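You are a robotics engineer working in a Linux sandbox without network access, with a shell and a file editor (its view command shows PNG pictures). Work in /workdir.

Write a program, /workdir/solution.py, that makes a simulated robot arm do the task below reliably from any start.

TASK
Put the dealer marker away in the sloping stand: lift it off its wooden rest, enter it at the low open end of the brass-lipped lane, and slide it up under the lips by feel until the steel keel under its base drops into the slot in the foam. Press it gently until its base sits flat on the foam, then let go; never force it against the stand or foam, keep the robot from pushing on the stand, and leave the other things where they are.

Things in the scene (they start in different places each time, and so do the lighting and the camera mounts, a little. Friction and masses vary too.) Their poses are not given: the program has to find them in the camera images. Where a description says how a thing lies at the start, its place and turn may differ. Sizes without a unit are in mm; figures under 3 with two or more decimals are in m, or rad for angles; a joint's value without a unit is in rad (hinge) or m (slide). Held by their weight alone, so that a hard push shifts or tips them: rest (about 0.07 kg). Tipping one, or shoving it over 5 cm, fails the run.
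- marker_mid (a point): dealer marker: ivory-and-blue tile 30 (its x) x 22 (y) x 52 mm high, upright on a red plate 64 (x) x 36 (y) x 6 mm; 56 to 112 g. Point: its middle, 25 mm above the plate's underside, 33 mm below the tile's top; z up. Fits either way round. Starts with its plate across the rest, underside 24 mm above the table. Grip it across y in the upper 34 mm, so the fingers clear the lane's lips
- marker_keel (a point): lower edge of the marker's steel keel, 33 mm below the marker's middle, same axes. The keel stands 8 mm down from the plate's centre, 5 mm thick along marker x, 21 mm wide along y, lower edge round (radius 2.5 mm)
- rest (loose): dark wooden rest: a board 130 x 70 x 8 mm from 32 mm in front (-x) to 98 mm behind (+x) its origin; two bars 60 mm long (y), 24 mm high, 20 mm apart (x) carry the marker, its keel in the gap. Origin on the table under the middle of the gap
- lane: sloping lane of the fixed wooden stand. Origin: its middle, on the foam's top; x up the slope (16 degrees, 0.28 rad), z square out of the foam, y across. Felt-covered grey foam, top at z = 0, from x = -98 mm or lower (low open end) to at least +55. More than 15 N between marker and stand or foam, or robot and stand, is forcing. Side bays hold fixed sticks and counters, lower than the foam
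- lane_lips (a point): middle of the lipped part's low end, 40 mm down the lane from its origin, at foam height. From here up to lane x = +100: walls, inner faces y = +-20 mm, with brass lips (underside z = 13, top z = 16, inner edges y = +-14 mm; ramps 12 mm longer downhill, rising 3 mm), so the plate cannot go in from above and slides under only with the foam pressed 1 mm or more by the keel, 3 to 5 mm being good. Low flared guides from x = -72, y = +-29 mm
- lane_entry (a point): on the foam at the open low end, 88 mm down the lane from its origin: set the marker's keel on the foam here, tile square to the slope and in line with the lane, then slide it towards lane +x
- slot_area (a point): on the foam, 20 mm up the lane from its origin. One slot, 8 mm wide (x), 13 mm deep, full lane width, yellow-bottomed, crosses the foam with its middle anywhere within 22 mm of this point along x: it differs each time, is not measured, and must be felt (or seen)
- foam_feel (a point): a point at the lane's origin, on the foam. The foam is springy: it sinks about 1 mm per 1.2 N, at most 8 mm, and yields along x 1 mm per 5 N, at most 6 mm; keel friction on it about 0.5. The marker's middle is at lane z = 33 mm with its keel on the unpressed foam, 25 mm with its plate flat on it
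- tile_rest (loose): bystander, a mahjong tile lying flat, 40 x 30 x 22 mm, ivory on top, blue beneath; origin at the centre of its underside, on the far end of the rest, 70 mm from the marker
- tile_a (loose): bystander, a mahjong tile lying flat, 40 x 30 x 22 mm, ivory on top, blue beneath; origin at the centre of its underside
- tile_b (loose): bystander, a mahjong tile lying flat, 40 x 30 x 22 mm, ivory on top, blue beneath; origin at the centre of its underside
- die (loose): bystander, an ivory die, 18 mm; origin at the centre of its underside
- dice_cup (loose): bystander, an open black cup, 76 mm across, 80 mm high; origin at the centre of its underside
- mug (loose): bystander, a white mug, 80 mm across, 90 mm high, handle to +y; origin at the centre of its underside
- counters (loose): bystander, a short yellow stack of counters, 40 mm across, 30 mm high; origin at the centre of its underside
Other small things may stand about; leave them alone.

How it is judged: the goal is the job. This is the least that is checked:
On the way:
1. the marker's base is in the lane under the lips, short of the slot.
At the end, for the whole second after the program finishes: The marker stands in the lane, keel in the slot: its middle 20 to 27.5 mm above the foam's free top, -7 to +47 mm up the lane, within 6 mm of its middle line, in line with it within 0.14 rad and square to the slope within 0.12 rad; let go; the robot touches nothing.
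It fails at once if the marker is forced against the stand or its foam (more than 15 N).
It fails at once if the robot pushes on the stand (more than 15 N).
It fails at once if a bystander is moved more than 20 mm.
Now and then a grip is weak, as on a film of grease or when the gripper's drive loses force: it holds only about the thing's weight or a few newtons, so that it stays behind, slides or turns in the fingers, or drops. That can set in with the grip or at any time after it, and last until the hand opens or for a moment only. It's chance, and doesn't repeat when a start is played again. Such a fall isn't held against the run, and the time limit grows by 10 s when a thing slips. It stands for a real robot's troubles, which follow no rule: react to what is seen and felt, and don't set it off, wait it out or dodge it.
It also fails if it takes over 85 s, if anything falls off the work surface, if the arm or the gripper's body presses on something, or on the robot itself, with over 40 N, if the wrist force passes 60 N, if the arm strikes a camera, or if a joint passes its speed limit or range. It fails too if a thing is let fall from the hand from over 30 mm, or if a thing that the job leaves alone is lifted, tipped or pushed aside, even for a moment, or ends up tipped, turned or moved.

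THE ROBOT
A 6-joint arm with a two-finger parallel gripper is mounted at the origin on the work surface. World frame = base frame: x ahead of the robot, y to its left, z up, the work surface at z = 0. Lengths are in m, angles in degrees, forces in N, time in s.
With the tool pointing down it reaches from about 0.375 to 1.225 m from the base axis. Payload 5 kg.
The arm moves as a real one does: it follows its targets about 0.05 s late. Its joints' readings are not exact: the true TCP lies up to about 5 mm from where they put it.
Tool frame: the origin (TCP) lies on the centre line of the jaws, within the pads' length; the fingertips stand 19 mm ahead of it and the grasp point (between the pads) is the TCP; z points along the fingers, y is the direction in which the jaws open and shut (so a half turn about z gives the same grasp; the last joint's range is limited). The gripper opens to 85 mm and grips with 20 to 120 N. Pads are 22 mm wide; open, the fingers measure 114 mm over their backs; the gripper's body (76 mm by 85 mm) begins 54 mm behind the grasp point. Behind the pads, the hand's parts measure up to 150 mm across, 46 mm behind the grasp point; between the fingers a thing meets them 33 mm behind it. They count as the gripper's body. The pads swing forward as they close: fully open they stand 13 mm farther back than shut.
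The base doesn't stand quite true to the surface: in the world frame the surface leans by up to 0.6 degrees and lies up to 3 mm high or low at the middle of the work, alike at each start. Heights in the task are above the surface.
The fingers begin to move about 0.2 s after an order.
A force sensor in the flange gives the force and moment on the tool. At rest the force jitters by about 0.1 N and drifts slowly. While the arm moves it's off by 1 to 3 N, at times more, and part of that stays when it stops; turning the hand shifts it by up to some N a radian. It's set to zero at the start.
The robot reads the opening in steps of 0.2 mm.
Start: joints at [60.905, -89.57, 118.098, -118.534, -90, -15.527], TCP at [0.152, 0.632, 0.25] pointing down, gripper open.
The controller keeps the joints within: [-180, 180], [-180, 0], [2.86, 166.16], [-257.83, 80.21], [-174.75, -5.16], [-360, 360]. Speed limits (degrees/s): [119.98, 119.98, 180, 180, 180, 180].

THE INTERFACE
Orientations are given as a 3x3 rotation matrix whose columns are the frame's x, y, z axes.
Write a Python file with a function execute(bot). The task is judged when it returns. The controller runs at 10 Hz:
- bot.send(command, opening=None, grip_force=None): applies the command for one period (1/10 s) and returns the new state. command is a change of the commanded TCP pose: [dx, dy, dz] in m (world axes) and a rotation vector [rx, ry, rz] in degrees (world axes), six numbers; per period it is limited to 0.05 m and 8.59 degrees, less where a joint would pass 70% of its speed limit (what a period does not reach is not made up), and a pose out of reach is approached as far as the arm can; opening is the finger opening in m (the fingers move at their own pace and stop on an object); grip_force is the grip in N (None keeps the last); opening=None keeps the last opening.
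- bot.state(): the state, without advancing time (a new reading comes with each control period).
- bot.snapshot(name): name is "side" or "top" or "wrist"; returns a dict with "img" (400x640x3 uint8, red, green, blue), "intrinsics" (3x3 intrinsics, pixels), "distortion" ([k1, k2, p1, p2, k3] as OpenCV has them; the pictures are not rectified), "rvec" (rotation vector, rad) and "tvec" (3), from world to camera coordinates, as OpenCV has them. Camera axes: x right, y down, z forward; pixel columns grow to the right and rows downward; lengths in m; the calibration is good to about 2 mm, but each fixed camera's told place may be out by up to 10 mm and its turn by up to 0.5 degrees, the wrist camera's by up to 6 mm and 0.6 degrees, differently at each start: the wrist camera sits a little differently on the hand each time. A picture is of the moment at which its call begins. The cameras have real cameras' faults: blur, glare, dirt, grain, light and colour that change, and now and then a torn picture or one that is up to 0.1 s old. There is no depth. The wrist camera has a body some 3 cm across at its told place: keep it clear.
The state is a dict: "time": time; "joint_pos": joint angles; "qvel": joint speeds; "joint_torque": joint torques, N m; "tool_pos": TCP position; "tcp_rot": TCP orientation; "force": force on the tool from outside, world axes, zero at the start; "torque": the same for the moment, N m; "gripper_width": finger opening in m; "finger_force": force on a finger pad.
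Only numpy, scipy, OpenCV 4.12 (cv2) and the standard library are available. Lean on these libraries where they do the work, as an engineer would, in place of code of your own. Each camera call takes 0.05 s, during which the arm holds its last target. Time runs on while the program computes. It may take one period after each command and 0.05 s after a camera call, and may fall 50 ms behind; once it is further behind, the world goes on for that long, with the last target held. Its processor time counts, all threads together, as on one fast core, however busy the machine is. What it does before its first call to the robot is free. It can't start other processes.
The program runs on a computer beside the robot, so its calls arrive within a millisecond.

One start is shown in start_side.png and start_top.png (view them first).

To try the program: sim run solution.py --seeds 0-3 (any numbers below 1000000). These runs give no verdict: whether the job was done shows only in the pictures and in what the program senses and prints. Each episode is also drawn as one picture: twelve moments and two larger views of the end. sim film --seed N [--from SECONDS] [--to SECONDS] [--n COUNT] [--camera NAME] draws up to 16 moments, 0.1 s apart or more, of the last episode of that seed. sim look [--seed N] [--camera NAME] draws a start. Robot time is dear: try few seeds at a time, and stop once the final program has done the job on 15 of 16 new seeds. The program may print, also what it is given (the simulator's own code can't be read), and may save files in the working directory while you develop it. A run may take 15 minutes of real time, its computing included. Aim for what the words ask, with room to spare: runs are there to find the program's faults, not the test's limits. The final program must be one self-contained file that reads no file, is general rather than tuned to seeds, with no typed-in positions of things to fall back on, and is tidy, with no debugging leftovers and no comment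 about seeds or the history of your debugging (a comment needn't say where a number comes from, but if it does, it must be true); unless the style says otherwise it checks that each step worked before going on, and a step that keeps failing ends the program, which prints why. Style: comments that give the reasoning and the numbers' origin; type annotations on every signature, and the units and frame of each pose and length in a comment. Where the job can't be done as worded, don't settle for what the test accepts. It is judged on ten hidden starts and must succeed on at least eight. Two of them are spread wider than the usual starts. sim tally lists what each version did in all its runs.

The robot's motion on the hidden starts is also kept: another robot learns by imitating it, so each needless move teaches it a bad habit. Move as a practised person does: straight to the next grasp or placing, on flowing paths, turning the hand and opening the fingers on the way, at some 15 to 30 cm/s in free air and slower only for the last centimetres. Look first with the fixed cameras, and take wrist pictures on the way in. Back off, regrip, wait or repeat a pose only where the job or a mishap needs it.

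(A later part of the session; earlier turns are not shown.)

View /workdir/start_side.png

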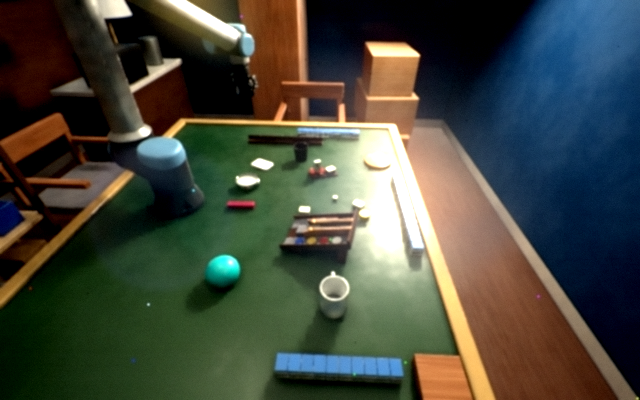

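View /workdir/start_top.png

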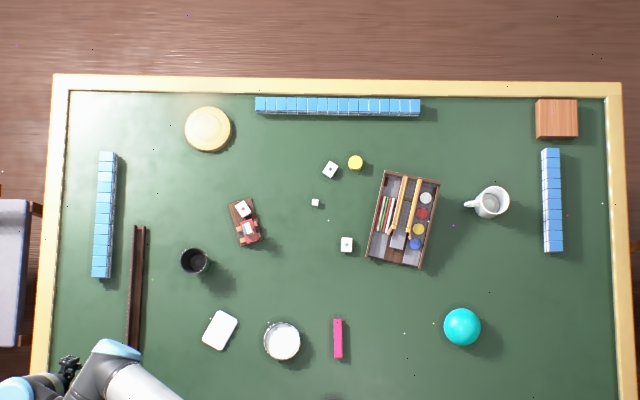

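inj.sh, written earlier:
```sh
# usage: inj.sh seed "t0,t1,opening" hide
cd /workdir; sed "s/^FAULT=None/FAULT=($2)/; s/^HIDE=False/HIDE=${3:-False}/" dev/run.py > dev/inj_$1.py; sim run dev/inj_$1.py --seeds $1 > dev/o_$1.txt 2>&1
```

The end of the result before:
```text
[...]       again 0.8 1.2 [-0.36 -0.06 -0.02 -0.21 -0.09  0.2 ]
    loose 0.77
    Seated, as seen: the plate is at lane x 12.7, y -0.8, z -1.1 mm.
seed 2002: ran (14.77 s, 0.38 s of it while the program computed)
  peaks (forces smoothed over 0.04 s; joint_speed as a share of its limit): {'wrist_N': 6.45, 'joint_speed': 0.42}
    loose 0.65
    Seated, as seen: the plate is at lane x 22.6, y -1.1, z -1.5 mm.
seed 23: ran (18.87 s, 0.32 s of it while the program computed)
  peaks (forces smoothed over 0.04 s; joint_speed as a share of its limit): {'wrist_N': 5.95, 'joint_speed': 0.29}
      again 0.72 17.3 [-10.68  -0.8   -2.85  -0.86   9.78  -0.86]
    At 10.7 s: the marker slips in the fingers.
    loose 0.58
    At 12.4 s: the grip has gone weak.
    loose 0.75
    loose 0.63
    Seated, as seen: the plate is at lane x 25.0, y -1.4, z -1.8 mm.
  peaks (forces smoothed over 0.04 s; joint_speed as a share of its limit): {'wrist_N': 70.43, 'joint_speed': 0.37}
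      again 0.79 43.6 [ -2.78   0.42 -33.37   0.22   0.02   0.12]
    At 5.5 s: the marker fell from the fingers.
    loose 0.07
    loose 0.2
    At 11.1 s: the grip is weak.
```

```bash
cd /workdir && cat dev/o_24.txt | tail -60; cat dev/inj.sh; cat dev/p2.py
```

```bash
cd /workdir && cat dev/p1.py
```

```text
seed 24: stopped at 11.12 s: the force at the wrist passed 60 N (11.12 s, 0.8 s of it while the program computed)
  peaks (forces smoothed over 0.04 s; joint_speed as a share of its limit): {'wrist_N': 70.43, 'joint_speed': 0.37}
  printed:
    calib 0.8421052631578947 [ 2.52 -3.96  2.48]
    top 0.703118085861206 0.7442368268966675 [0.49 0.31 0.02 0.   0.   0.14] [ 0.53 -0.24  0.07  0.   -0.28  0.  ]
    pick 0.145 0.87 [505.43 295.79  30.75  -0.11   0.01   6.58]
    pick 0.109 0.92 [505.12 295.04  29.16  -0.11   0.19   6.48]
    pick 0.054 0.88 [503.86 294.58  25.99  -0.32   0.36   6.77]
    pick 0.023 0.78 [503.45 294.25  24.95   0.02   0.38   7.02]
    hold 4.11 0.69 px 2.1 [-0.36  0.34  0.2   0.19  1.27 -0.05] 20.8 78
    hold 5.16 0.46 px 23.1 [  2.96   0.58 -11.62  -0.31  -1.68  -0.14] 29.9 0
      again 0.79 43.6 [ -2.78   0.42 -33.37   0.22   0.02   0.12]
    At 5.5 s: the marker fell from the fingers.
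      Then the fingers are empty.
    loose 0.07
    loose 0.2
      cand 0.52 0.5 [460.68  53.73   5.96] [-0.19  0.12  0.97]
      cand 0.47 0.69 [460.97  63.5   19.55] [ 0.02 -1.    0.07]
      cand 0.97 0.78 [461.77  69.58  20.42] [-0.    0.99 -0.16]
      cand 0.39 0.66 [296.57 -11.58  36.96] [ 0.91  0.31 -0.26]
      cand 0.41 0.69 [298.21 -11.42  39.77] [-0.91 -0.32 -0.26]
    grasp (np.float64(-3.861349093685269), array([[ 0.  , -1.  ,  0.  , -0.  ],
           [-0.34, -0.  , -0.94,  0.01],
           [ 0.94,  0.  , -0.34,  0.05],
           [ 0.  ,  0.  ,  0.  ,  1.  ]]), 0.05, False)
    pick 0.165 0.87 [461.32  70.84  18.56  99.03  -4.91  -3.67]
    pick 0.103 0.73 [461.42  68.74  18.73  99.78  -6.05  -5.31]
    pick 0.055 0.61 [461.44  66.29  17.29  99.58  -6.42  -4.31]
    pick 0.023 0.72 [461.41  61.68  19.67 101.03  -6.58  -4.23]
    At 11.1 s: the grip is weak.
    rec 186396
seed 24 drawn, picture: /workdir/pics/film_55_24.png
1 run
# usage: inj.sh seed "t0,t1,opening" hide
cd /workdir; sed "s/^FAULT=None/FAULT=($2)/; s/^HIDE=False/HIDE=${3:-False}/" dev/run.py > dev/inj_$1.py; sim run dev/inj_$1.py --seeds $1 > dev/o_$1.txt 2>&1


def sight(view: View, guess: Array, solids: Sequence[Solid],
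          fitter: Callable[[Array], tuple[Array, float]]) -> tuple[Array, float]:
    """Fit a thing from its guessed pose or, if that fits poorly, from a colour match. The match
    reaches 64 pixels: the top camera's worst 27 mm, seen from 0.17 m."""
    direct = fitter(guess)
    if direct[1] > 0.7:
        return direct
    return max(direct, fitter(match(view, turned(guess, (-5, 0, 5)), solids, 64, 4)[0]), key=itemgetter(1))


def find_slot(view: View, lane: Array, hidden_to: float) -> float | None:
    """Lane x (m) of the slot's middle, if it shows beyond lane x `hidden_to` (m). Dark wall or
    yellow bottom, the slot has far less blue than the grey foam on both sides of it, which a
    shadow's single edge has not."""
    x = np.arange(-14, 54.1, 0.5) * MM
    grid = np.array([(at, y, 0) for at in x for y in np.arange(-8, 8.1, 2) * MM])
    uv = view.project(apply(lane, grid)).astype(np.float32).reshape(len(x), -1, 2)
    blue = np.log(cv2.remap(view.img[..., 2], uv, None, cv2.INTER_LINEAR).mean(1) * view.gain + 15)
    shown = ((uv > 1) & (uv < np.array(view.img.shape[1::-1]) - 2)).all((1, 2)) & (x > hidden_to)
    middles = np.arange(17, len(x) - 17)  # in steps of 0.5 mm, so the slot's edges are 8 to each side
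    depth = np.array([min(blue[k - 16:k - 8].mean(), blue[k + 9:k + 17].mean()) - blue[k - 7:k + 8].mean()
                      if shown[k - 16:k + 17].all() else 0 for k in middles])
    return float(x[middles[depth.argmax()]]) if depth.max() > 0.3 else None


# ---------------------------------------------------------------- free space

def column_tops(T: Array, solids: Sequence[Solid]) -> Array:
    """A grid of world points (m) on the top of a thing at pose T."""
    low = np.array([s.corners.min(0) for s in solids])
    high = np.array([s.corners.max(0) for s in solids])
    xy = np.array(list(product(*np.linspace(low.min(0), high.max(0), 40).T[:2])))
    over = ((xy[:, None] >= low[:, :2]) & (xy[:, None] <= high[:, :2])).all(2)
    return apply(T, np.c_[xy, np.where(over, high[:, 2], low[:, 2].min()).max(1)])


def clutter(view: View, known: Sequence[tuple[Array, Sequence[Solid]]]) -> Array:
    """World points (m) on the tops of whatever else stands on the felt in the top picture.
    Things over 55 mm across are taken to be as tall as the mug, the others as the counters."""
    rgb = cv2.blur(view.img, (3, 3)).astype(np.float32)
    green = np.clip(400 * (1 - (rgb[..., ::2].max(2) + 5) / (rgb[..., 1] + 5)), 0, 255).astype(np.uint8)
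    mask = (green < 0.4 * cv2.medianBlur(green, 61)).astype(np.uint8)
    for T, solids in known:
        outline = cv2.convexHull(np.vstack([uv for uv, _ in view.outlines(T, solids)])).astype(np.int32)
        cv2.fillConvexPoly(mask, outline, 0)
        cv2.polylines(mask, [outline], True, 0, 5)
    mask = cv2.morphologyEx(cv2.morphologyEx(mask, cv2.MORPH_OPEN, np.ones((3, 3))), cv2.MORPH_CLOSE, np.ones((7, 7)))
    across = int(0.055 * view.K[0, 0] / view.camera[2, 3])
    tall = cv2.morphologyEx(mask, cv2.MORPH_OPEN, cv2.getStructuringElement(cv2.MORPH_ELLIPSE, (across, across)))
    rows, columns = 2 * np.array(np.nonzero(mask[::2, ::2]))
    return view.on_level(np.c_[columns, rows], np.where(tall[rows, columns], 0.09, 0.03))


def hand_balls(opening: float) -> Array:
    """Balls (x, y, z, radius in m, tool frame) that cover the hand at an opening in m."""
    half = opening / MM / 2
    sides = [ball for s in (-1, 1) for ball in ((-7, s * (half + 4), 14, 5), (7, s * (half + 4), 14, 5),
                                                (0, s * (half + 8), -5, 13), (0, s * (half + 22), -45, 22))]
    return MM * np.array(sides + [(0, 0, -90, 46), (0, 0, -150, 50), (0, 0, -220, 62), (84, -15, -124, 26)])


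def clearance(T: Array, balls: Array, tops: Array) -> float:
    """Least gap (m) between balls carried at pose T and upright columns with these tops."""
    apart = apply(T, balls[:, :3])[:, None] - tops
    apart[..., 2] = np.maximum(apart[..., 2], 0)
    return float((norm(apart, axis=2).min(1, initial=1.0) - balls[:, 3]).min())


# ---------------------------------------------------------------- the arm

class Failure(Exception):
    """The job cannot go on."""


class Mishap(Exception):
    """The marker is not where it should be, or not firmly held; the job can go on."""


FREE_SPEED = 0.28  # m/s
TURN_SPEED = 1.1  # rad/s, well inside the controller's 1.5
ACCELERATION = 0.7  # m/s^2
GRIP_FORCE = 80.0  # N; the foam drags 54 mm below the grasp point, which must not turn the tile
BLEND_LIMIT = np.array([0.01] * 3 + [0.05] * 3)  # twist per period by which a changed goal may bend a move
DOWN = pose(roll=np.pi)  # the tool pointing down, its camera on the side away from the robot


def attitude(tool: Array) -> Array:
    """Yaw, pitch and roll (rad) of the tool away from DOWN."""
    return Rotation.from_matrix((tool @ DOWN)[:3, :3]).as_euler("ZYX")


def plan(start: Array, end: Array, via: Sequence[Array], turn: Span) -> list[tuple[Array, float]]:
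    """One TCP pose per period along a smooth path that rounds the points `via` (m), each with
    the way (m) still to go. The hand turns between the shares `turn` of the way; it does so by
    its attitude, so that its yaw never passes a half turn and the last joint never winds up."""
    points = np.array([start[:3, 3], *via, end[:3, 3]])
    degree = min(3, len(points) - 1)
    knots = np.r_[[0] * degree, np.linspace(0, 1, len(points) - degree + 1), [1] * degree]
    path = BSpline(knots, points, degree)(np.linspace(0, 1, 400))
    ds = norm(np.diff(path, axis=0), axis=1) + 1e-7
    way = np.r_[0, np.cumsum(ds)]
    rotation = attitude(end) - attitude(start)
    share = np.clip((way / way[-1] - turn[0]) / (turn[1] - turn[0]), 0, 1)
    share = share ** 2 * (3 - 2 * share)
    bend = norm(np.gradient(np.gradient(path, way, axis=0), way, axis=0), axis=1)
    speed = np.minimum.reduce([np.full(len(way), FREE_SPEED),
                               TURN_SPEED / (abs(rotation).sum() * np.gradient(share, way) + 1e-6),
                               np.sqrt(ACCELERATION / (bend + 1e-6)),
                               0.03 + 3.5 * (way[-1] - way)])  # slower for the last centimetres
    speed[[0, -1]] = 0
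    for order in (range(len(ds)), range(len(ds))[::-1]):  # speeding up, then braking
        for k in order:
            slowest = min(speed[k:k + 2])
            speed[k:k + 2] = np.minimum(speed[k:k + 2], np.sqrt(slowest ** 2 + 2 * ACCELERATION * ds[k]))
    times = np.r_[0, np.cumsum(2 * ds / (speed[1:] + speed[:-1]))]
    ticks = np.linspace(0, times[-1], int(times[-1] / PERIOD) + 2)[1:]
    table = np.c_[path, attitude(start) + share[:, None] * rotation, way[-1] - way]
    rows = np.array([np.interp(ticks, times, column) for column in table.T]).T
    return [(pose(row[:3], *row[3:6]) @ DOWN, row[6]) for row in rows]


class Arm:
    """The robot, driven by whole poses instead of changes of pose."""

    def __init__(self, bot: Any) -> None:
        self.bot = bot
        self.state = bot.state()
        self.target = self.tool()  # the TCP pose last commanded
        self.change = np.zeros(6)  # the last command, a twist
        self.opening: float | None = None  # m, sent with the next command
        self.mount = np.eye(4)  # the wrist camera's true pose in the tool frame
        self.told_mount = np.eye(4)  # and its told one

    def tool(self) -> Array:
        """The TCP's pose as the joints tell it."""
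        T = pose(self.state["tool_pos"])
        T[:3, :3] = self.state["tcp_rot"]
        return T

    @property
    def width(self) -> float:
        """The fingers' opening, m."""
        return self.state["gripper_width"]

    @property
    def weak(self) -> bool:
        """Whether the fingers press with far less than was ordered."""
        return self.state["finger_force"] < 0.4 * GRIP_FORCE

    def step(self, target: Array | None = None) -> None:
        """One period towards a TCP pose, or holding the last one."""
        target = self.target if target is None else target
        self.change = difference(target, self.target)
        self.state = self.bot.send(np.r_[self.change[:3], np.degrees(self.change[3:])], self.opening, GRIP_FORCE)
        self.target = target

    def brake(self) -> None:
        """Come to a stop in mid-move, without a jerk if the move is fast."""
        while norm(self.change[:3]) > 10 * MM:
            self.step(displaced(self.target, 0.5 * self.change))
        self.step()

    def settle(self) -> None:
        """The controller drops what a period did not reach, so count on from where the arm is."""
        self.step()
        if norm(difference(self.tool(), self.target) * (1, 1, 1, 0.1, 0.1, 0.1)) > 3 * MM:
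            self.step()
            self.target = self.tool()

    def open(self, opening: float) -> None:
        """Open the fingers to a width (m) and wait until they are clear of the tile."""
        self.opening = opening
        for _ in range(10):
            self.step()
            if self.width > opening - 0.016:
                return
        raise Failure("the fingers do not open")

    def look(self) -> tuple[View, Array]:
        """A wrist picture, and the TCP's pose that goes with it."""
        view = View(self.bot.snapshot("wrist"))
        tool = view.camera @ inv(self.told_mount)
        view.camera = tool @ self.mount
        return view, tool

    def calibrate(self) -> None:
        """Find the wrist camera's true place from where it sees the fingertips. Its turn of up to
        0.6 degrees is taken as a shift, which is right at the fingers, where it matters."""
        tool, fingers = self.tool(), finger_model(self.width)
        for _ in range(3):
            view = View(self.bot.snapshot("wrist"))
            self.mount = self.told_mount = inv(tool) @ view.camera
            seen, quality = max((fit(view, tool @ pose((0, y, 0)), fingers, [6 * MM] * 3 + [1e-4] * 3, (16, 10, 5, 3))
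                                 for y in (-3 * MM, 3 * MM)), key=itemgetter(1))
            print('calib',quality,to_twist(inv(self.tool())@seen)[:3]*1e3)#DBG
            if quality > 0.6:
                self.mount = inv(seen) @ view.camera
                return
        print("The fingertips do not show clearly; using the wrist camera's told place.")

    def travel(self, goal: Callable[[], Array], via: Sequence[Array] = (), turn: Span = (0, 1),
               watch: Callable[[float], None] | None = None) -> None:
        """Move the TCP to goal(). watch(way to go, m) is called each period and may change the
        goal; the change is blended in without stopping."""
        end = goal()
        path = plan(self.target, end, via, turn)
        eased = correction = np.zeros(6)
        for k, (T, to_go) in enumerate(path + [path[-1]] * 10):
            wanted = difference(goal(), end)
            if k >= len(path) and norm((wanted - correction) * (1, 1, 1, 0.05, 0.05, 0.05)) < 0.7 * MM:
                break
            eased = eased + np.clip(0.6 * (wanted - eased), -BLEND_LIMIT, BLEND_LIMIT)
            correction = correction + 0.75 * (eased - correction)
            self.step(displaced(T, correction))
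            if watch:
                watch(to_go)


# ---------------------------------------------------------------- the job

SLOPE = 0.28  # rad
LANE_HEIGHT = 0.073  # m, of the lane's origin above the table, measured in wrist pictures
REST_HEIGHT = 0.024  # m, of the marker's underside on the rest
KEEL = 8 * MM  # below the plate
HOVER = np.array([-88, 0, 4]) * MM  # lane frame: the keel just above the entry, where feeling begins
TUCKED_X = -72 * MM  # lane x of the keel from which on the lips hold the plate's front end down
SLOT_RANGE = (-8 * MM, 46 * MM)  # lane x within which the keel can drop: the slot's range and half its width
FOAM_STIFFNESS = 1.2 / MM  # N/m
# Measured at the entry, the foam turns ten times stiffer a little beyond 3 mm, so the low end of
# the good 3 to 5 mm is used, and every press creeps up on its force.
SLIDE_PUSH = 3 * MM * FOAM_STIFFNESS  # N
SEAT_PUSH = 3.0  # N, enough to be sure that the plate is down
NO_PUSH = 1.9  # N; half the sliding push, and over three times the noise of a slow move
DEEPEST = -7.5 * MM  # lane z of the sliding keel beyond which the pictures cannot be to blame
SEATED, ON_KEEL = -1 * MM, KEEL - 1 * MM  # lane z of a free marker's plate; its weight sinks the foam 1 mm
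FORCE_LIMIT = 10.0  # N; leaves room for one more period's rise below the 15 N that is forcing
SET_DOWN = 6 * MM  # above a hard surface, twice a picture's error in height, setting down goes on by feel
WEIGHT = 0.8  # N, of a marker of middling mass

# The TCP in the marker's frame. 46 mm up puts the fingertips at 27 mm: 3 mm inside the zone
# to be gripped, 11 mm above the lips at the end.
GRASP = pose((0, 0, 46 * MM), roll=np.pi)
< truncated lines 280-609 >
..., 1.3 * MM)
            if keel[2] < lowest:
                raise Mishap("the marker gives way instead of the foam")
            force = self.feel(keel)

    def slide(self, keel: Array, heading: int) -> bool:
        """Slide the keel point (m, lane frame) up (+1) or down (-1) the lane. True when the foam's
        push ends, as it does over the slot; False at the end of the slot's range."""
        stride, unwatched = 0.0, 0
        while keel[0] < SLOT_RANGE[1] if heading > 0 else keel[0] > SLOT_RANGE[0]:
            # 5 cm/s until the slot is near, then 1.5 cm/s, at which its far wall adds under 8 N a period.
            if self.slot_sightings:
                plain = abs(np.median(self.slot_sightings) - keel[0]) - 7 * MM
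            else:
                plain = SLOT_RANGE[0] - keel[0]
            stride = min(stride + 2 * MM, np.clip(0.6 * plain, 1.5 * MM, 5 * MM))
            keel[0] += heading * stride
            force = self.feel(keel)
            if keel[0] > SLOT_RANGE[0] and (force[2] < NO_PUSH or -heading * force[0] > 7):
                return True
            if plain > 2 * MM or force[2] > SLIDE_PUSH:  # near the slot, a fading push is not followed down
                keel[2] += 0.15 * np.clip(force[2] - SLIDE_PUSH, -2.5, 2.5) / FOAM_STIFFNESS
            if keel[2] < DEEPEST:
                raise Mishap("the marker gives way instead of the foam")
            unwatched += 1 if force[2] > NO_PUSH else 3  # a lost push may be a slip
            if unwatched >= 5 and (plain > 6 * MM or not self.slot_sightings):
                unwatched = 0
                self.watch_slide(keel[0])
        return False

    def watch_slide(self, x: float) -> None:
        """Check the hold, and look for the slot ahead of the plate, whose keel is at lane x (m)."""
        view, tool, slipped = self.check_hold()
        if slipped:
            raise Mishap("the marker slips in the fingers")
        lane, quality = self.fit_lane(view, tool, self.lane)
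        slot = find_slot(view, lane, x + 0.036) if quality > SEEN else None
        print('slot',slot)#DBG
        if slot is not None:
            self.slot_sightings.append(slot)

    def seat(self, keel: Array, heading: int) -> bool:
        """Lower the keel point (m, lane frame) into the slot until the plate presses on the foam.
        False if the foam pushes back too soon, so that the keel must still be on top of it."""
        # The push ends as the keel's round edge rolls over the slot's rim, some 2.5 mm short of its
        # middle; the far wall, if that was met first, is 1.5 mm past it.
        keel[0] = self.keel(self.arm.tool())[0] + heading * (2.5 if -heading * self.force()[0] < 4 else -1.5) * MM
        self.feel(keel)
        sliding = keel[2]
        self.press(keel, SEAT_PUSH, sliding - KEEL - 2 * MM)
        return sliding - keel[2] > KEEL / 2  # 7 mm if all is as it should be

    def release(self) -> None:
        """Let go, see that the marker has stayed down, and draw the hand away."""
        arm = self.arm
        self.check_hold()  # a tile that slid up in the fingers feels like a keel that went down
        arm.open(OPEN)
        self.marker = arm.target @ self.held
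        seen = self.see_loose_marker()
        if not self.seated():
            raise Mishap("the keel is not in the slot")
        away = arm.target @ pose(-0.06 * UP)
        arm.travel(lambda: away)
        x, y, z = (inv(self.lane) @ self.marker)[:3, 3] / MM
        print(f"Seated, as {'seen' if seen else 'felt'}: the plate is at lane x {x:.1f}, y {y:.1f}, z {z:.1f} mm.")

    def seated(self) -> bool:
        """Whether the free marker's plate is down on the foam."""
        print('free',to_twist(inv(self.lane) @ self.marker)*[1e3,1e3,1e3,57.3,57.3,57.3])#DBG
        return (inv(self.lane) @ self.marker)[2, 3] < (SEATED + ON_KEEL) / 2

    def see_loose_marker(self) -> bool:
        """Update the pose of the marker that has just been let go, if it is still about there."""
        for shifts in ((-0.005, 0.005), (-0.027, -0.018, -0.009, 0, 0.009, 0.018)):  # m along its x
            view, tool = self.arm.look()
            if self.in_the_lane(self.marker):
                T, quality = self.fit_in_lane(view, tool, shifts)
            else:
                T, quality = self.refind_marker(view, tool, [self.marker @ pose((x, 0, 0)) for x in shifts], ANYHOW)
            print('loose',round(quality,2))#DBG
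            if quality > 0.55:
                self.marker = T
                return True
        return False

    def fit_in_lane(self, view: View, tool: Array, shifts: Sequence[float]) -> tuple[Array, float]:
        """Fit the free marker as seated and as standing on its keel, at shifts (m) along the lane
        from where it is thought to be. In a close call, what was felt decides."""
        x = apply(inv(self.lane) @ self.marker, -KEEL * UP)[0]
        felt, fits = SEATED if self.seated() else ON_KEEL, []
        for shift, z in product(shifts, (SEATED, ON_KEEL)):
            if z == ON_KEEL or x + shift > SLOT_RANGE[0]:
                guess = either_way(self.lane @ pose((x + shift, 0, z)), self.marker)
                T, quality = self.fit_marker(view, tool, guess, IN_LANE)
                fits.append((T, quality + 0.05 * (z == felt)))
        return max(fits, key=itemgetter(1))

    # ---- after a mishap

    def recover(self) -> None:
        """Get a good grip on the marker again, wherever it is now."""
        arm = self.arm
        arm.brake()
        if arm.opening == 0.0:
            try:
                if arm.width < EMPTY:
                    raise Mishap("the fingers are empty")
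                self.check_hold()
                if self.in_the_lane(arm.target @ self.held):
                    self.tuck()
                elif self.near_pick_place():
                    self.put_back()
                else:
                    return
            except Mishap as what:
                print(f"  Then {what}.")
            if self.in_the_lane(arm.target @ self.held) or not self.near_pick_place():
                self.marker = arm.target @ self.held
            arm.open(OPEN)
        found = self.see_loose_marker()
        if found and self.in_the_lane(self.marker):
            self.regrip_in_lane()
        elif found and self.marker[2, 2] > 0.95 and self.near_pick_place():
            grasp = either_way(self.marker @ GRASP, arm.target)
            arm.travel(lambda: grasp, [np.r_[grasp[:2, 3], arm.target[2, 3]]])
            self.close()
        else:
            self.fetch()

    def put_back(self) -> None:
        """Return the marker, barely lifted, to where it stood."""
        arm = self.arm
        back = self.marker @ inv(self.held)
        lifted = (arm.target - back)[2, 3]
        if lifted > 3 * MM:  # from lower down it may as well be let go
            arm.travel(lambda: pose(min(lifted, SET_DOWN) * UP) @ back)
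            self.set_down()

    def set_down(self) -> None:
        """Lower the held marker, from at most SET_DOWN above a hard surface, until it is felt to touch."""
        arm = self.arm
        arm.step()
        free = arm.state["force"][2]
        for _ in range(round(SET_DOWN / MM) + 3):
            arm.step(pose(-MM * UP) @ arm.target)
            if arm.state["force"][2] > free + 1.5:
                return

    def tuck(self) -> None:
        """Ease the plate's front end under the lips. At the open end a marker that is let go falls
        over down the slope; under the lips it stands. Nose down, it gets there with the keel only
        grazing the foam, which takes next to no grip."""
        arm, nose = self.arm, 0.14  # rad: halfway between touching the lips and touching the foam
        for _ in range(4):
            keel = self.keel(arm.target)
            if keel[0] > TUCKED_X - 3 * MM:
                return
            keel[1:] = 0, 1 * MM
            arm.travel(lambda: self.tool_for(keel, nose))
            free = self.force()
            while keel[0] < TUCKED_X + 3 * MM and norm(self.force() - free) < 6:
                keel[0] += 3 * MM
                arm.step(self.tool_for(keel, nose))
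            self.check_hold()

    def regrip_in_lane(self) -> None:
        """Grip the marker afresh where it stands. The hand keeps to the lane's middle line, so that
        the closing fingers cannot squeeze the plate against a wall."""
        arm = self.arm
        x = (inv(self.lane) @ self.marker)[0, 3]
        square = self.lane @ pose((x, 0, SEATED if self.seated() else ON_KEEL))
        self.marker = either_way(square, self.marker)
        arm.travel(lambda: square @ GRASP)
        arm.step()
        self.force_zero = arm.state["force"] - WEIGHT * UP
        self.close()

    def fetch(self) -> None:
        """Find the fallen marker and grip it; if it lies on its side, stand it up first."""
        arm = self.arm
        self.marker = self.search()
        lowest = apply(self.marker, np.vstack([s.corners for s in marker_model(UP)] + [-KEEL * UP]))[:, 2].min()
        if abs(lowest - self.table) < 8 * MM:  # it lies on the felt, and so shows the felt's height here
            self.table = lowest
        grasp, opening, usual = self.choose_grasp()
        self.grip(grasp, CLOSELY, opening)
        if not usual:
            self.marker = self.choose_standing_place()
            end = pose(SET_DOWN * UP) @ self.marker @ inv(self.held)
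            arm.travel(lambda: end, self.way_over(end, UP, 0.12), (0.25, 0.7))
            self.set_down()
            arm.open(opening)
            arm.settle()
            way_out = [behind(arm.target, 0.04), behind(arm.target, 0.08) + 0.04 * UP]
            self.grip(inv(self.marker) @ either_way(self.marker @ GRASP, DOWN), ANYHOW, way_out=way_out)

    def search(self) -> Array:
        """The pose of the marker, which lies somewhere near where it was last known to be."""
        arm = self.arm
        arm.opening = 0.085  # so that the fingers hide the least
        for aside in ((0, 0), (-0.1, -0.04), (0.08, 0.08)):
            place = self.marker[:2, 3] + aside
            above = pose((*place, 0.24)) @ DOWN  # from here the camera sees about 0.14 m all round
            arm.travel(lambda: above, [arm.target[:3, 3] + 0.04 * UP], (0.3, 1))
            arm.settle()
            view, tool = arm.look()
            lies = [pose((*place, self.table)) @ lie for lie in STANDING + LYING] + [pose((*place, self.rest[2, 3]))]
            x, y, _ = apply(inv(self.lane), np.r_[place, self.lane[2, 3]])
            if abs(y) < 0.15 and -0.2 < x < 0.15:  # it may be on the stand
                lies += [self.lane @ pose((x, y, -5 * MM)) @ lie for lie in STANDING + LYING]
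            found = []
            for T in lies:
                T, _ = match(view, turned(T, np.arange(0, 360, 15)), marker_model(view.eye(T)), 180, 3)
                T, _ = match(view, turned(T, np.arange(-20, 21, 10)), marker_model(view.eye(T)), 12, 2)
                T, quality = self.refind_marker(view, tool, [T], ANYHOW)
                _, likeness = match(view, [T], marker_model(view.eye(T)), 2, 2)
                if quality*likeness>.25: print('  cand',round(quality,2),round(likeness,2),T[:3,3]*1e3,T[2,:3])#DBG
                found.append((T, quality * likeness))
            T, score = max(found, key=itemgetter(1))
            if score > 0.5:  # the marker scores 0.8 or more, other things under 0.4
                return T
        raise Failure("the fallen marker cannot be found")

    def room(self, tool: Array, opening: float, tops: Array) -> float:
        """Least gap (m) between the hand at this pose and the table or the things on it."""
        balls = hand_balls(opening)
        table = (apply(tool, balls[:, :3])[:, 2] - balls[:, 3]).min() - self.table
        return min(table, clearance(tool, balls, tops))

    def choose_grasp(self) -> tuple[Array, float, bool]:
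        """A TCP pose (marker's frame) and opening (m) for the fallen marker, and whether that is the
        usual grasp. Others go across either pair of the tile's faces, leaning towards its top."""
        tops = self.obstacles()
        tops = tops[norm(tops[:, :2] - self.marker[:2, 3], axis=1) < 0.35]
        options = []
        # Quarter turns about the tile, lean in degrees, and mm that the hand is held back to clear the table.
        for quarter, lean, back in product(range(4), range(-70, 71, 10), (0, 5, 10, 15)):
            grasp = GRASP @ pose(yaw=quarter * np.pi / 2, pitch=np.radians(lean)) @ pose(-back * MM * UP)
            opening = 0.05 if quarter % 2 else 0.042  # 10 mm clear on each side
            tool = self.marker @ grasp
            can_stand = self.room(pose(UP * self.table) @ STANDING[0] @ grasp, opening, tops[:0]) > 0.02
            if can_stand and reachable(tool):
                gap = min(self.room(tool @ pose(-d * UP), opening, tops) for d in (0, 0.03, 0.06))
                usual = quarter % 2 == 0 and lean == 0 and back <= 5
                slant = max(np.arccos(-tool[2, 2]), np.radians(abs(lean)))  # now, or when standing it up
                worth = min(gap / MM, 6) + 4 * usual - 0.1 * back - 2 * slant - 0.2 * abs(attitude(tool)[0])
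                if gap > -3 * MM:  # the balls are a generous cover
                    options.append((worth, grasp, opening, usual))
        if not options:
            raise Failure("the fallen marker lies where the fingers cannot get at it")
        print('grasp',max(options, key=itemgetter(0)))#DBG
        return max(options, key=itemgetter(0))[1:]

    def choose_standing_place(self) -> Array:
        """A pose near by in which the held marker can stand on the felt, with room for the hand."""
        tops = self.obstacles()
        tops = tops[norm(tops[:, :2] - self.marker[:2, 3], axis=1) < 0.5][::3]
        now, options = attitude(self.arm.target), []
        for dx, dy in product(np.arange(-0.2, 0.21, 0.05), repeat=2):
            spot = np.r_[self.marker[:2, 3] + (dx, dy), self.table]
            # The plate's corners reach 37 mm, and the spot must be well within reach and on the felt.
            if not 0.45 < norm(spot[:2]) < 0.75 or clearance(pose(spot), np.array([[0, 0, 0, 0.055]]), tops) < 0:
                continue
            for yaw, lie in product(np.arange(12) * np.pi / 6, STANDING):
                T = pose(spot, yaw) @ lie
                tool = T @ inv(self.held)
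                if reachable(tool):
                    turn = abs(attitude(tool) - now).sum() + abs(attitude(tool)).sum()
                    options.append((min(self.room(tool, OPEN, tops) / MM, 20) - turn - 10 * np.hypot(dx, dy), T))
        if not options or max(options, key=itemgetter(0))[0] < -8:
            raise Failure("there is no room to stand the marker up")
        print('place',max(options, key=itemgetter(0)))#DBG
        return max(options, key=itemgetter(0))[1]


def execute(bot: Any) -> None:
    try:
        Job(bot).run()
    except Failure as why:
        print(f"Stopped: {why}.")
```

```text
"""Put the dealer marker away in the sloping stand.

Things are found by drawing simple models of them into the camera pictures: a colour match
gives the rough place, a fit to the coloured edges the exact pose. The top camera tells where
to go, the wrist camera corrects each move on the way in, and the force sensor finds the
foam and the slot.

Poses are 4x4 matrices in m and rad, in the world frame unless said otherwise. A twist is a
shift (m) followed by a rotation vector (rad). The marker's frame has its origin at the centre
of the plate's underside and the task's axes; the lane's and the rest's are the task's.
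"""
from __future__ import annotations

from dataclasses import dataclass
from itertools import product
from operator import itemgetter
from typing import Any, Callable, Sequence

import cv2
import numpy as np
from numpy.linalg import inv, norm
from scipy.interpolate import BSpline
from scipy.ndimage import gaussian_filter1d
from scipy.spatial.distance import cdist
from scipy.spatial.transform import Rotation

cv2.setNumThreads(1)  # All threads' time is charged, so more of them gain nothing.

Array = np.ndarray
Colour = tuple[int, int, int]
Span = tuple[float, float]

MM = 1e-3
PERIOD = 0.1  # s, the controller's
UP = np.array([0.0, 0.0, 1.0])


# ---------------------------------------------------------------- poses

def pose(xyz: Sequence[float] = (0, 0, 0), yaw: float = 0, pitch: float = 0, roll: float = 0) -> Array:
    """Pose from a place (m) and turns (rad) about z, then the new y, then the new x."""
    T = np.eye(4)
    T[:3, :3] = Rotation.from_euler("ZYX", [yaw, pitch, roll]).as_matrix()
    T[:3, 3] = xyz
    return T


def from_twist(twist: Array) -> Array:
    """The pose that a twist stands for."""
    T = np.eye(4)
    T[:3, :3] = Rotation.from_rotvec(twist[3:]).as_matrix()
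    T[:3, 3] = twist[:3]
    return T


def to_twist(T: Array) -> Array:
    """The twist that stands for a pose."""
    return np.r_[T[:3, 3], Rotation.from_matrix(T[:3, :3]).as_rotvec()]


def apply(T: Array, points: Array) -> Array:
    """Points (m) of the frame T, in the frame that T is given in."""
    return points @ T[:3, :3].T + T[:3, 3]


def difference(to: Array, start: Array) -> Array:
    """Twist in world axes that takes one pose to another, turning about its own origin."""
    return np.r_[to[:3, 3] - start[:3, 3], Rotation.from_matrix(to[:3, :3] @ start[:3, :3].T).as_rotvec()]


def displaced(T: Array, twist: Array) -> Array:
    """The reverse of difference()."""
    moved = from_twist(twist)
    moved[:3, :3] = moved[:3, :3] @ T[:3, :3]
    moved[:3, 3] += T[:3, 3]
    return moved


def agreed(poses: Sequence[Array]) -> Array:
    """Median of the last three sightings, so that one old or torn picture does no harm; the
    newest while there are fewer."""
    if len(poses) < 3:
        return poses[-1]
    return displaced(poses[-1], np.median([difference(T, poses[-1]) for T in poses[-3:]], axis=0))


# ---------------------------------------------------------------- models

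@dataclass(frozen=True)
class Solid:
    """A convex part of a thing. Parts are listed so that later ones hide earlier ones."""
    corners: Array  # m, in the thing's frame
    rgb: Colour
    cue: str | None = None  # key of CUES if its outline is used in edge fits


# Mixes of red, green and blue that fall when crossing a part's outline outwards. Most are
# colour differences, on which shadows make little mark.
CUES = {"red": (1, -1, 0), "yellow": (0.5, 0.5, -1), "blue": (-1, 0, 1), "green": (-1, 1, 0),
        "brass": (1, 0, -0.7), "white": (0.2, 0.2, 0.3), "not green": (0.9, -1.6, 0.6)}

# Typical colours in the pictures.
WOOD, PALE_WOOD, BRASS = (105, 70, 55), (225, 165, 105), (245, 205, 100)
RED, YELLOW, GREEN, BLUE = (205, 70, 70), (215, 195, 70), (80, 180, 95), (80, 145, 220)
IVORY, GREY, BLACK, FELT = (235, 235, 230), (135, 135, 140), (40, 40, 40), (90, 130, 95)


def box(x: Span, y: Span, z: Span, rgb: Colour, cue: str | None = None, bevel: float = 0) -> Solid:
    """Box with bevelled edges; all sizes in mm."""
    corners = np.array(list(product(x, y, z)), float)
    if bevel:
        inward = np.sign(corners.mean(0) - corners) * bevel
        corners = np.vstack([corners + inward * (1 - axis) for axis in np.eye(3)])
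    return Solid(corners * MM, rgb, cue)


def prism(outline: Sequence[Span] | Array, axis: int, span: Span, rgb: Colour, cue: str | None = None) -> Solid:
    """An outline drawn out along one axis (0, 1, 2 for x, y, z); all sizes in mm."""
    ends = [np.insert(np.array(outline, float), axis, at, axis=1) for at in span]
    return Solid(np.vstack(ends) * MM, rgb, cue)


def circle(centre: Span, radius: float, sides: int) -> Array:
    """Corners (mm) of a regular polygon."""
    angle = np.linspace(0, 2 * np.pi, sides, endpoint=False)
    return centre + radius * np.c_[np.cos(angle), np.sin(angle)]


def blockers(T: Array, solids: Sequence[Solid]) -> list[Solid]:
    """Another thing's parts, at pose T in the fitted thing's frame, there only to hide edges."""
    return [Solid(apply(T, s.corners), s.rgb) for s in solids]


def stand_model() -> list[Solid]:
    """The stand in the lane's frame, mm. Lips and walls are the task's figures; the tray, the
    counters and the sticks were triangulated from wrist pictures."""
    parts = [box((-150, 106), (-81, 81), (-22, -16), WOOD),
             box((-148, 96), (27, 75), (-17, -16), GREY),
             box((-148, 96), (-75, -27), (-17, -16), GREY),
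             box((-120, 80), (-19, 19), (-14, 0), GREY)]
    for x, rgb, cue in ((50, IVORY, "white"), (5, RED, "red"), (-40, YELLOW, "yellow"), (-85, BLUE, "blue")):
        parts.append(prism(circle((x, -50.2), 16.2, 24), 2, (-15, -12), rgb, cue))
    for y, rgb, cue in ((39, IVORY, None), (47, RED, "red"), (55, GREEN, "green"), (63, IVORY, None), (71, RED, None)):
        parts.append(prism(circle((y, -12.5), 3.3, 8), 0, (-70.5, 30), rgb, cue))
    parts.append(box((96, 106), (-81, 81), (-22, 14), WOOD))
    for s in (-1, 1):
        parts += [box((-152, 96), (75 * s, 81 * s), (-22, 2), WOOD),
                  prism([(-72, 29 * s), (-74, 34.5 * s), (-42, 26 * s), (-40, 20 * s)], 2, (-16, 13), PALE_WOOD),
                  box((-40, 100), (20 * s, 26.5 * s), (-16, 16), PALE_WOOD)]
    for s in (-1, 1):
        parts += [box((-40, 100), (14 * s, 23 * s), (13, 16), BRASS, "brass"),
                  prism([(-52.3, 16), (-51.7, 19), (-40, 16), (-40, 13)], 1, (14 * s, 26.5 * s), BRASS, "brass")]
    return parts


def marker_model(eye: Array) -> list[Solid]:
    """The marker in its own frame, mm, ordered for a camera at `eye` (m, same frame).
    The tile's blue back is 7 mm thick in the pictures."""
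    plate = box((-32, 32), (-18, 18), (0, 6), RED, "red", 0.5)
    ivory = box((-15, 15), (-11, 4), (6, 58), IVORY, "white", 1)
    blue = box((-15, 15), (4, 11), (6, 58), BLUE, "blue", 1)
    tile = [ivory, blue] if eye[1] > 4 * MM else [blue, ivory]
    return [plate] + tile if eye[2] > 6 * MM else tile + [plate]


def finger_model(width: float) -> list[Solid]:
    """The fingers in the tool frame, mm, at an opening in m. The tips stand 19 mm ahead when
    shut and 6 mm when open, swinging on an arc; the rest was read off wrist pictures."""
    half, tip = width / MM / 2, 19 - 13 * (width / 0.085) ** 2.3
    parts = []
    for s in (-1, 1):
        parts += [box((-9.5, 9.5), (half * s, (half + 7) * s), (tip - 37, tip), BLACK, "not green"),
                  box((-12, 12), ((half + 5) * s, (half + 25) * s), (tip - 70, tip - 4), BLACK),
                  box((-14, 14), ((half + 1) * s, (half + 25) * s), (tip - 70, tip - 36), BLACK)]
    return parts


STAND = stand_model()
LIPS = STAND[-4:]
# The rest, with the tile on its far end, in the frame of the marker that lies on it; mm.
REST = [box((-32, 98), (-35, 35), (-24, -16), WOOD),
        box((-24, -10), (-30, 30), (-16, 0), PALE_WOOD),
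        box((10, 24), (-30, 30), (-16, 0), PALE_WOOD),
        box((52, 88), (-16, 16), (-16, 6), IVORY)]


# ---------------------------------------------------------------- vision

class View:
    """A picture, and the camera's pose (x right, y down, z forward) when it was taken."""

    def __init__(self, shot: dict[str, Any]) -> None:
        self.img = cv2.medianBlur(shot["img"], 3)  # takes out hot pixels and some grain
        self.K = np.array(shot["intrinsics"], float)
        self.distortion = np.array(shot["distortion"], float)
        self.camera = inv(from_twist(np.r_[shot["tvec"], shot["rvec"]]))
        # Brings a dim picture's contrasts up to those of a well-lit one.
        self.gain = max(1.0, 130 / max(np.median(self.img[::8, ::8, 1]), 10))

    def project(self, points: Array) -> Array:
        """Pixels of world points (m). cv2.projectPoints is too slow for the fits' inner loop."""
        q = apply(inv(self.camera), points)
        xy = q[:, :2] / np.maximum(q[:, 2:], 0.01)
        r2 = np.minimum((xy ** 2).sum(1, keepdims=True), 2)
        xy = xy * (1 + r2 * (self.distortion[0] + r2 * self.distortion[1]))
        return xy @ self.K[:2, :2].T + self.K[:2, 2]

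    def on_level(self, pixels: Array, z: float | Array) -> Array:
        """The world points (m) at height z (m) that pixels show."""
        xy = cv2.undistortPoints(np.array(pixels, float).reshape(-1, 1, 2), self.K, self.distortion)[:, 0]
        rays = np.c_[xy, np.ones(len(xy))] @ self.camera[:3, :3].T
        return self.camera[:3, 3] + rays * ((z - self.camera[2, 3]) / rays[:, 2])[:, None]

    def eye(self, T: Array) -> Array:
        """The camera's place (m) in the frame T."""
        return apply(inv(T), self.camera[:3, 3])

    def shift(self, A: Array, B: Array) -> float:
        """How far (pixels) the ends of the marker move in the picture between two poses of it."""
        ends = np.array([(-15, 0, 6), (15, 0, 6), (0, 0, 58)]) * MM
        return float(norm(self.project(apply(A, ends)) - self.project(apply(B, ends)), axis=1).max())

    def outlines(self, T: Array, solids: Sequence[Solid]) -> list[tuple[Array, Array]]:
        """Each part's outline with the thing at pose T: pixels, and corners in the thing's frame."""
        pixels = self.project(apply(T, np.vstack([s.corners for s in solids]))).astype(np.float32)
        found = []
        for solid, uv in zip(solids, np.split(pixels, np.cumsum([len(s.corners) for s in solids]))):
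            ring = cv2.convexHull(uv, returnPoints=False)[:, 0]
            found.append((uv[ring], solid.corners[ring]))
        return found


def opponent(img: Array, shrink: int, blur: float) -> Array:
    """Red-green, yellow-blue and (weighted down) brightness of a shrunken picture, less their
    means over `blur` pixels, which hold the glare."""
    small = cv2.resize(img, None, fx=1 / shrink, fy=1 / shrink, interpolation=cv2.INTER_AREA)
    mixed = cv2.transform(small.astype(np.float32), np.array([[1, -1, 0], [0.4, 0.4, -0.8], [0.15, 0.15, 0.15]]))
    return mixed - cv2.blur(mixed, (int(blur / shrink) | 1,) * 2, borderType=cv2.BORDER_REPLICATE)


def match(view: View, guesses: Sequence[Array], solids: Sequence[Solid], radius: int,
          shrink: int) -> tuple[Array, float]:
    """Draw the thing at each guessed pose and slide the drawing up to `radius` pixels over the
    picture. Returns the best pose, shifted level, and its correlation."""
    size = np.array(view.img.shape[1::-1])
    pad = radius // shrink
    blur = 0.11 * view.K[0, 0] / norm(view.eye(guesses[0]))  # 11 cm: wider than any one part
    scene = cv2.copyMakeBorder(opponent(view.img, shrink, blur), pad, pad, pad, pad, cv2.BORDER_REPLICATE)
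    best = guesses[0], -1.0
    for T in guesses:
        rings = [uv for uv, _ in view.outlines(T, solids)]
        low = np.clip(np.vstack(rings).min(0) // shrink - 2, 0, size // shrink).astype(int)
        high = np.clip(np.vstack(rings).max(0) // shrink + 3, 0, size // shrink).astype(int)
        if min(high - low) < 7:
            continue
        drawing = np.full((*(high - low)[::-1] * shrink, 3), FELT, np.uint8)
        for uv, solid in zip(rings, solids):
            cv2.fillConvexPoly(drawing, np.round((uv - low * shrink) * 8).astype(np.int32), solid.rgb, shift=3)
        first = np.maximum(low, pad - (high - low) // 3)  # keeps most of the drawing in the picture
        last = np.minimum(high + 2 * pad, size // shrink + pad + (high - low) // 3)
        scores = cv2.matchTemplate(scene[first[1]:last[1], first[0]:last[0]], opponent(drawing, shrink, blur),
                                   cv2.TM_CCOEFF_NORMED)
        _, score, _, at = cv2.minMaxLoc(scores)
        if score > best[1]:
            moved = T.copy()
            moved[:3, 3] = view.on_level(view.project(T[None, :3, 3])[0] + (first + at - low - pad) * shrink, T[2, 3])
            best = moved, score
    return best


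def turned(T: Array, degrees: Sequence[float] | Array) -> list[Array]:
    """A pose turned about the vertical by each of some angles."""
    return [displaced(T, np.r_[0, 0, 0, UP * np.radians(angle)]) for angle in degrees]


def edge_samples(view: View, T: Array, solids: Sequence[Solid]) -> tuple[Array, Array, Array]:
    """Points (m, thing's frame) every 3 pixels on the outlines that should show at pose T,
    with their outward normals in the picture and their cues."""
    labels = np.full(view.img.shape[:2], len(solids), np.uint8)
    found = []
    for i, (uv, corners) in enumerate(view.outlines(T, solids)):
        cv2.fillConvexPoly(labels, np.round(uv * 8).astype(np.int32), i, shift=3)
        if solids[i].cue:
            side = np.roll(uv, -1, axis=0) - uv
            length = norm(side, axis=1) + 1e-6
            run = np.r_[0, np.cumsum(length)]
            at = np.arange(1.5, min(run[-1], 3000), 3.0)
            k = np.searchsorted(run, at) - 1
            points = corners[k] + (np.roll(corners, -1, axis=0) - corners)[k] * ((at - run[k]) / length[k])[:, None]
            found.append((points, side[k, ::-1] * (1, -1) / length[k, None], np.full(len(k), i)))
    points, normals, owner = map(np.concatenate, zip(*found))
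    uv = view.project(apply(T, points))
    inside = ((uv > 6) & (uv < np.array(labels.shape[::-1]) - 7)).all(1)
    points, normals, owner, uv = points[inside], normals[inside], owner[inside], uv[inside]
    inner, outer = (labels[tuple(np.round(uv + k * normals).astype(int).T[::-1])] for k in (-1.5, 2.0))
    colours = np.array([s.rgb for s in solids] + [FELT], float)
    cues = np.array([CUES.get(s.cue, (0, 0, 0)) for s in solids], float)[owner]
    shows = (inner == owner) & (((colours[owner] - colours[outer]) * cues).sum(1) > 35)
    return points[shows], normals[shows], cues[shows]


def find_edges(view: View, uv: Array, normals: Array, cues: Array, reach: int) -> tuple[Array, Array]:
    """For each pixel: how far along its normal (pixels) its cue falls most, and how clearly (0..1)."""
    steps = np.arange(-reach - 3, reach + 4)
    along = np.array([-1.2, 0, 1.2])[:, None] * (normals[:, ::-1] * (1, -1))[:, None, None]
    grid = uv[:, None, None] + steps[:, None, None] * normals[:, None, None] + along
    rgb = cv2.remap(view.img, grid.reshape(len(uv), -1, 2).astype(np.float32), None, cv2.INTER_LINEAR,
                    borderMode=cv2.BORDER_REPLICATE)
    profile = np.einsum("nskc,nc->ns", rgb.reshape(len(uv), -1, 3, 3).astype(float), cues) * view.gain / 3
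    fall = -gaussian_filter1d(profile, 0.9, axis=1, order=1, mode="nearest")
    # In the hand's shadow, ivory may be darker than what lies behind it.
    fall = np.where(cues.min(1, keepdims=True) > 0, np.maximum(fall, -0.7 * fall), fall)
    k = 3 + np.argmax((fall * np.exp(-0.5 * (steps / (1.2 * reach)) ** 2))[:, 3:-3], axis=1)
    before, peak, after = (fall[np.arange(len(k)), k + j] for j in (-1, 0, 1))
    between = np.clip(0.5 * (after - before) / np.maximum(2 * peak - before - after, 1e-3), -1, 1)
    return steps[k] + between, np.clip((peak - 2) / 8, 0, 1)


def fit(view: View, guess: Array, solids: Sequence[Solid], spread: Sequence[float],
        reaches: Sequence[int] = (10, 5, 3)) -> tuple[Array, float]:
    """Pose that lays the thing's outlines on the picture's edges, and the share of them that
    then lie on one, glare aside. `spread` (twist, thing's frame) says how far off the guess may
    be; `reaches` how far (pixels) edges are looked for in each round."""
    T, stiffness = guess, 1 / np.asarray(spread, float)
    for reach in reaches:
        points, normals, cues = edge_samples(view, T, solids)
        if len(points) < 25:
            return guess, 0.0
        uv = view.project(apply(T, points))
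        offsets, clarity = find_edges(view, uv, normals, cues, reach)
        edges = (uv * normals).sum(1) + offsets
        # Gauss-Newton with Cauchy weights that tighten, so that false edges drop out.
        for tolerance in np.geomspace(1.5 * reach, 0.3 * reach, 4):
            in_camera = inv(view.camera) @ T
            q = apply(in_camera, points)
            slope = np.c_[normals, -(normals * q[:, :2]).sum(1) / q[:, 2]] @ in_camera[:3, :3]
            slope *= view.K[0, 0] / q[:, 2:]  # pixels along the normal per m that a point moves
            miss = edges - (view.project(apply(T, points)) * normals).sum(1)
            weight = 0.4 * np.sqrt(clarity) / (1 + (miss / tolerance) ** 2)
            A = np.vstack([np.c_[slope, np.cross(points, slope)] * weight[:, None], np.diag(stiffness)])
            b = np.r_[miss * weight, to_twist(inv(T) @ guess) * stiffness]
            T = T @ from_twist(np.linalg.lstsq(A, b, rcond=None)[0])
    on_edge = (abs(miss) < 1.3) & (clarity > 0.15)
    glared = view.img[tuple(np.round(uv + 2 * normals).astype(int).T[::-1])].min(1) > 245
    return T, float(on_edge.sum() / max((on_edge | ~glared).sum(), 0.5 * len(points)))


def find_from_above(view: View, lie: Array, solids: Sequence[Solid]) -> tuple[Array, float]:
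    """Find a thing anywhere in the top picture and at any turn. `lie` gives its height and tilt."""
    start = lie.copy()
    start[:3, 3] = view.on_level(view.K[:2, 2], lie[2, 3])
    T, _ = match(view, turned(start, np.arange(0, 360, 15)), solids, 330, 3)
    T, _ = match(view, turned(T, np.arange(-12, 13, 4)), solids, 8, 1)
    return match(view, turned(T, (-2, 0, 2)), solids, 3, 1)
```

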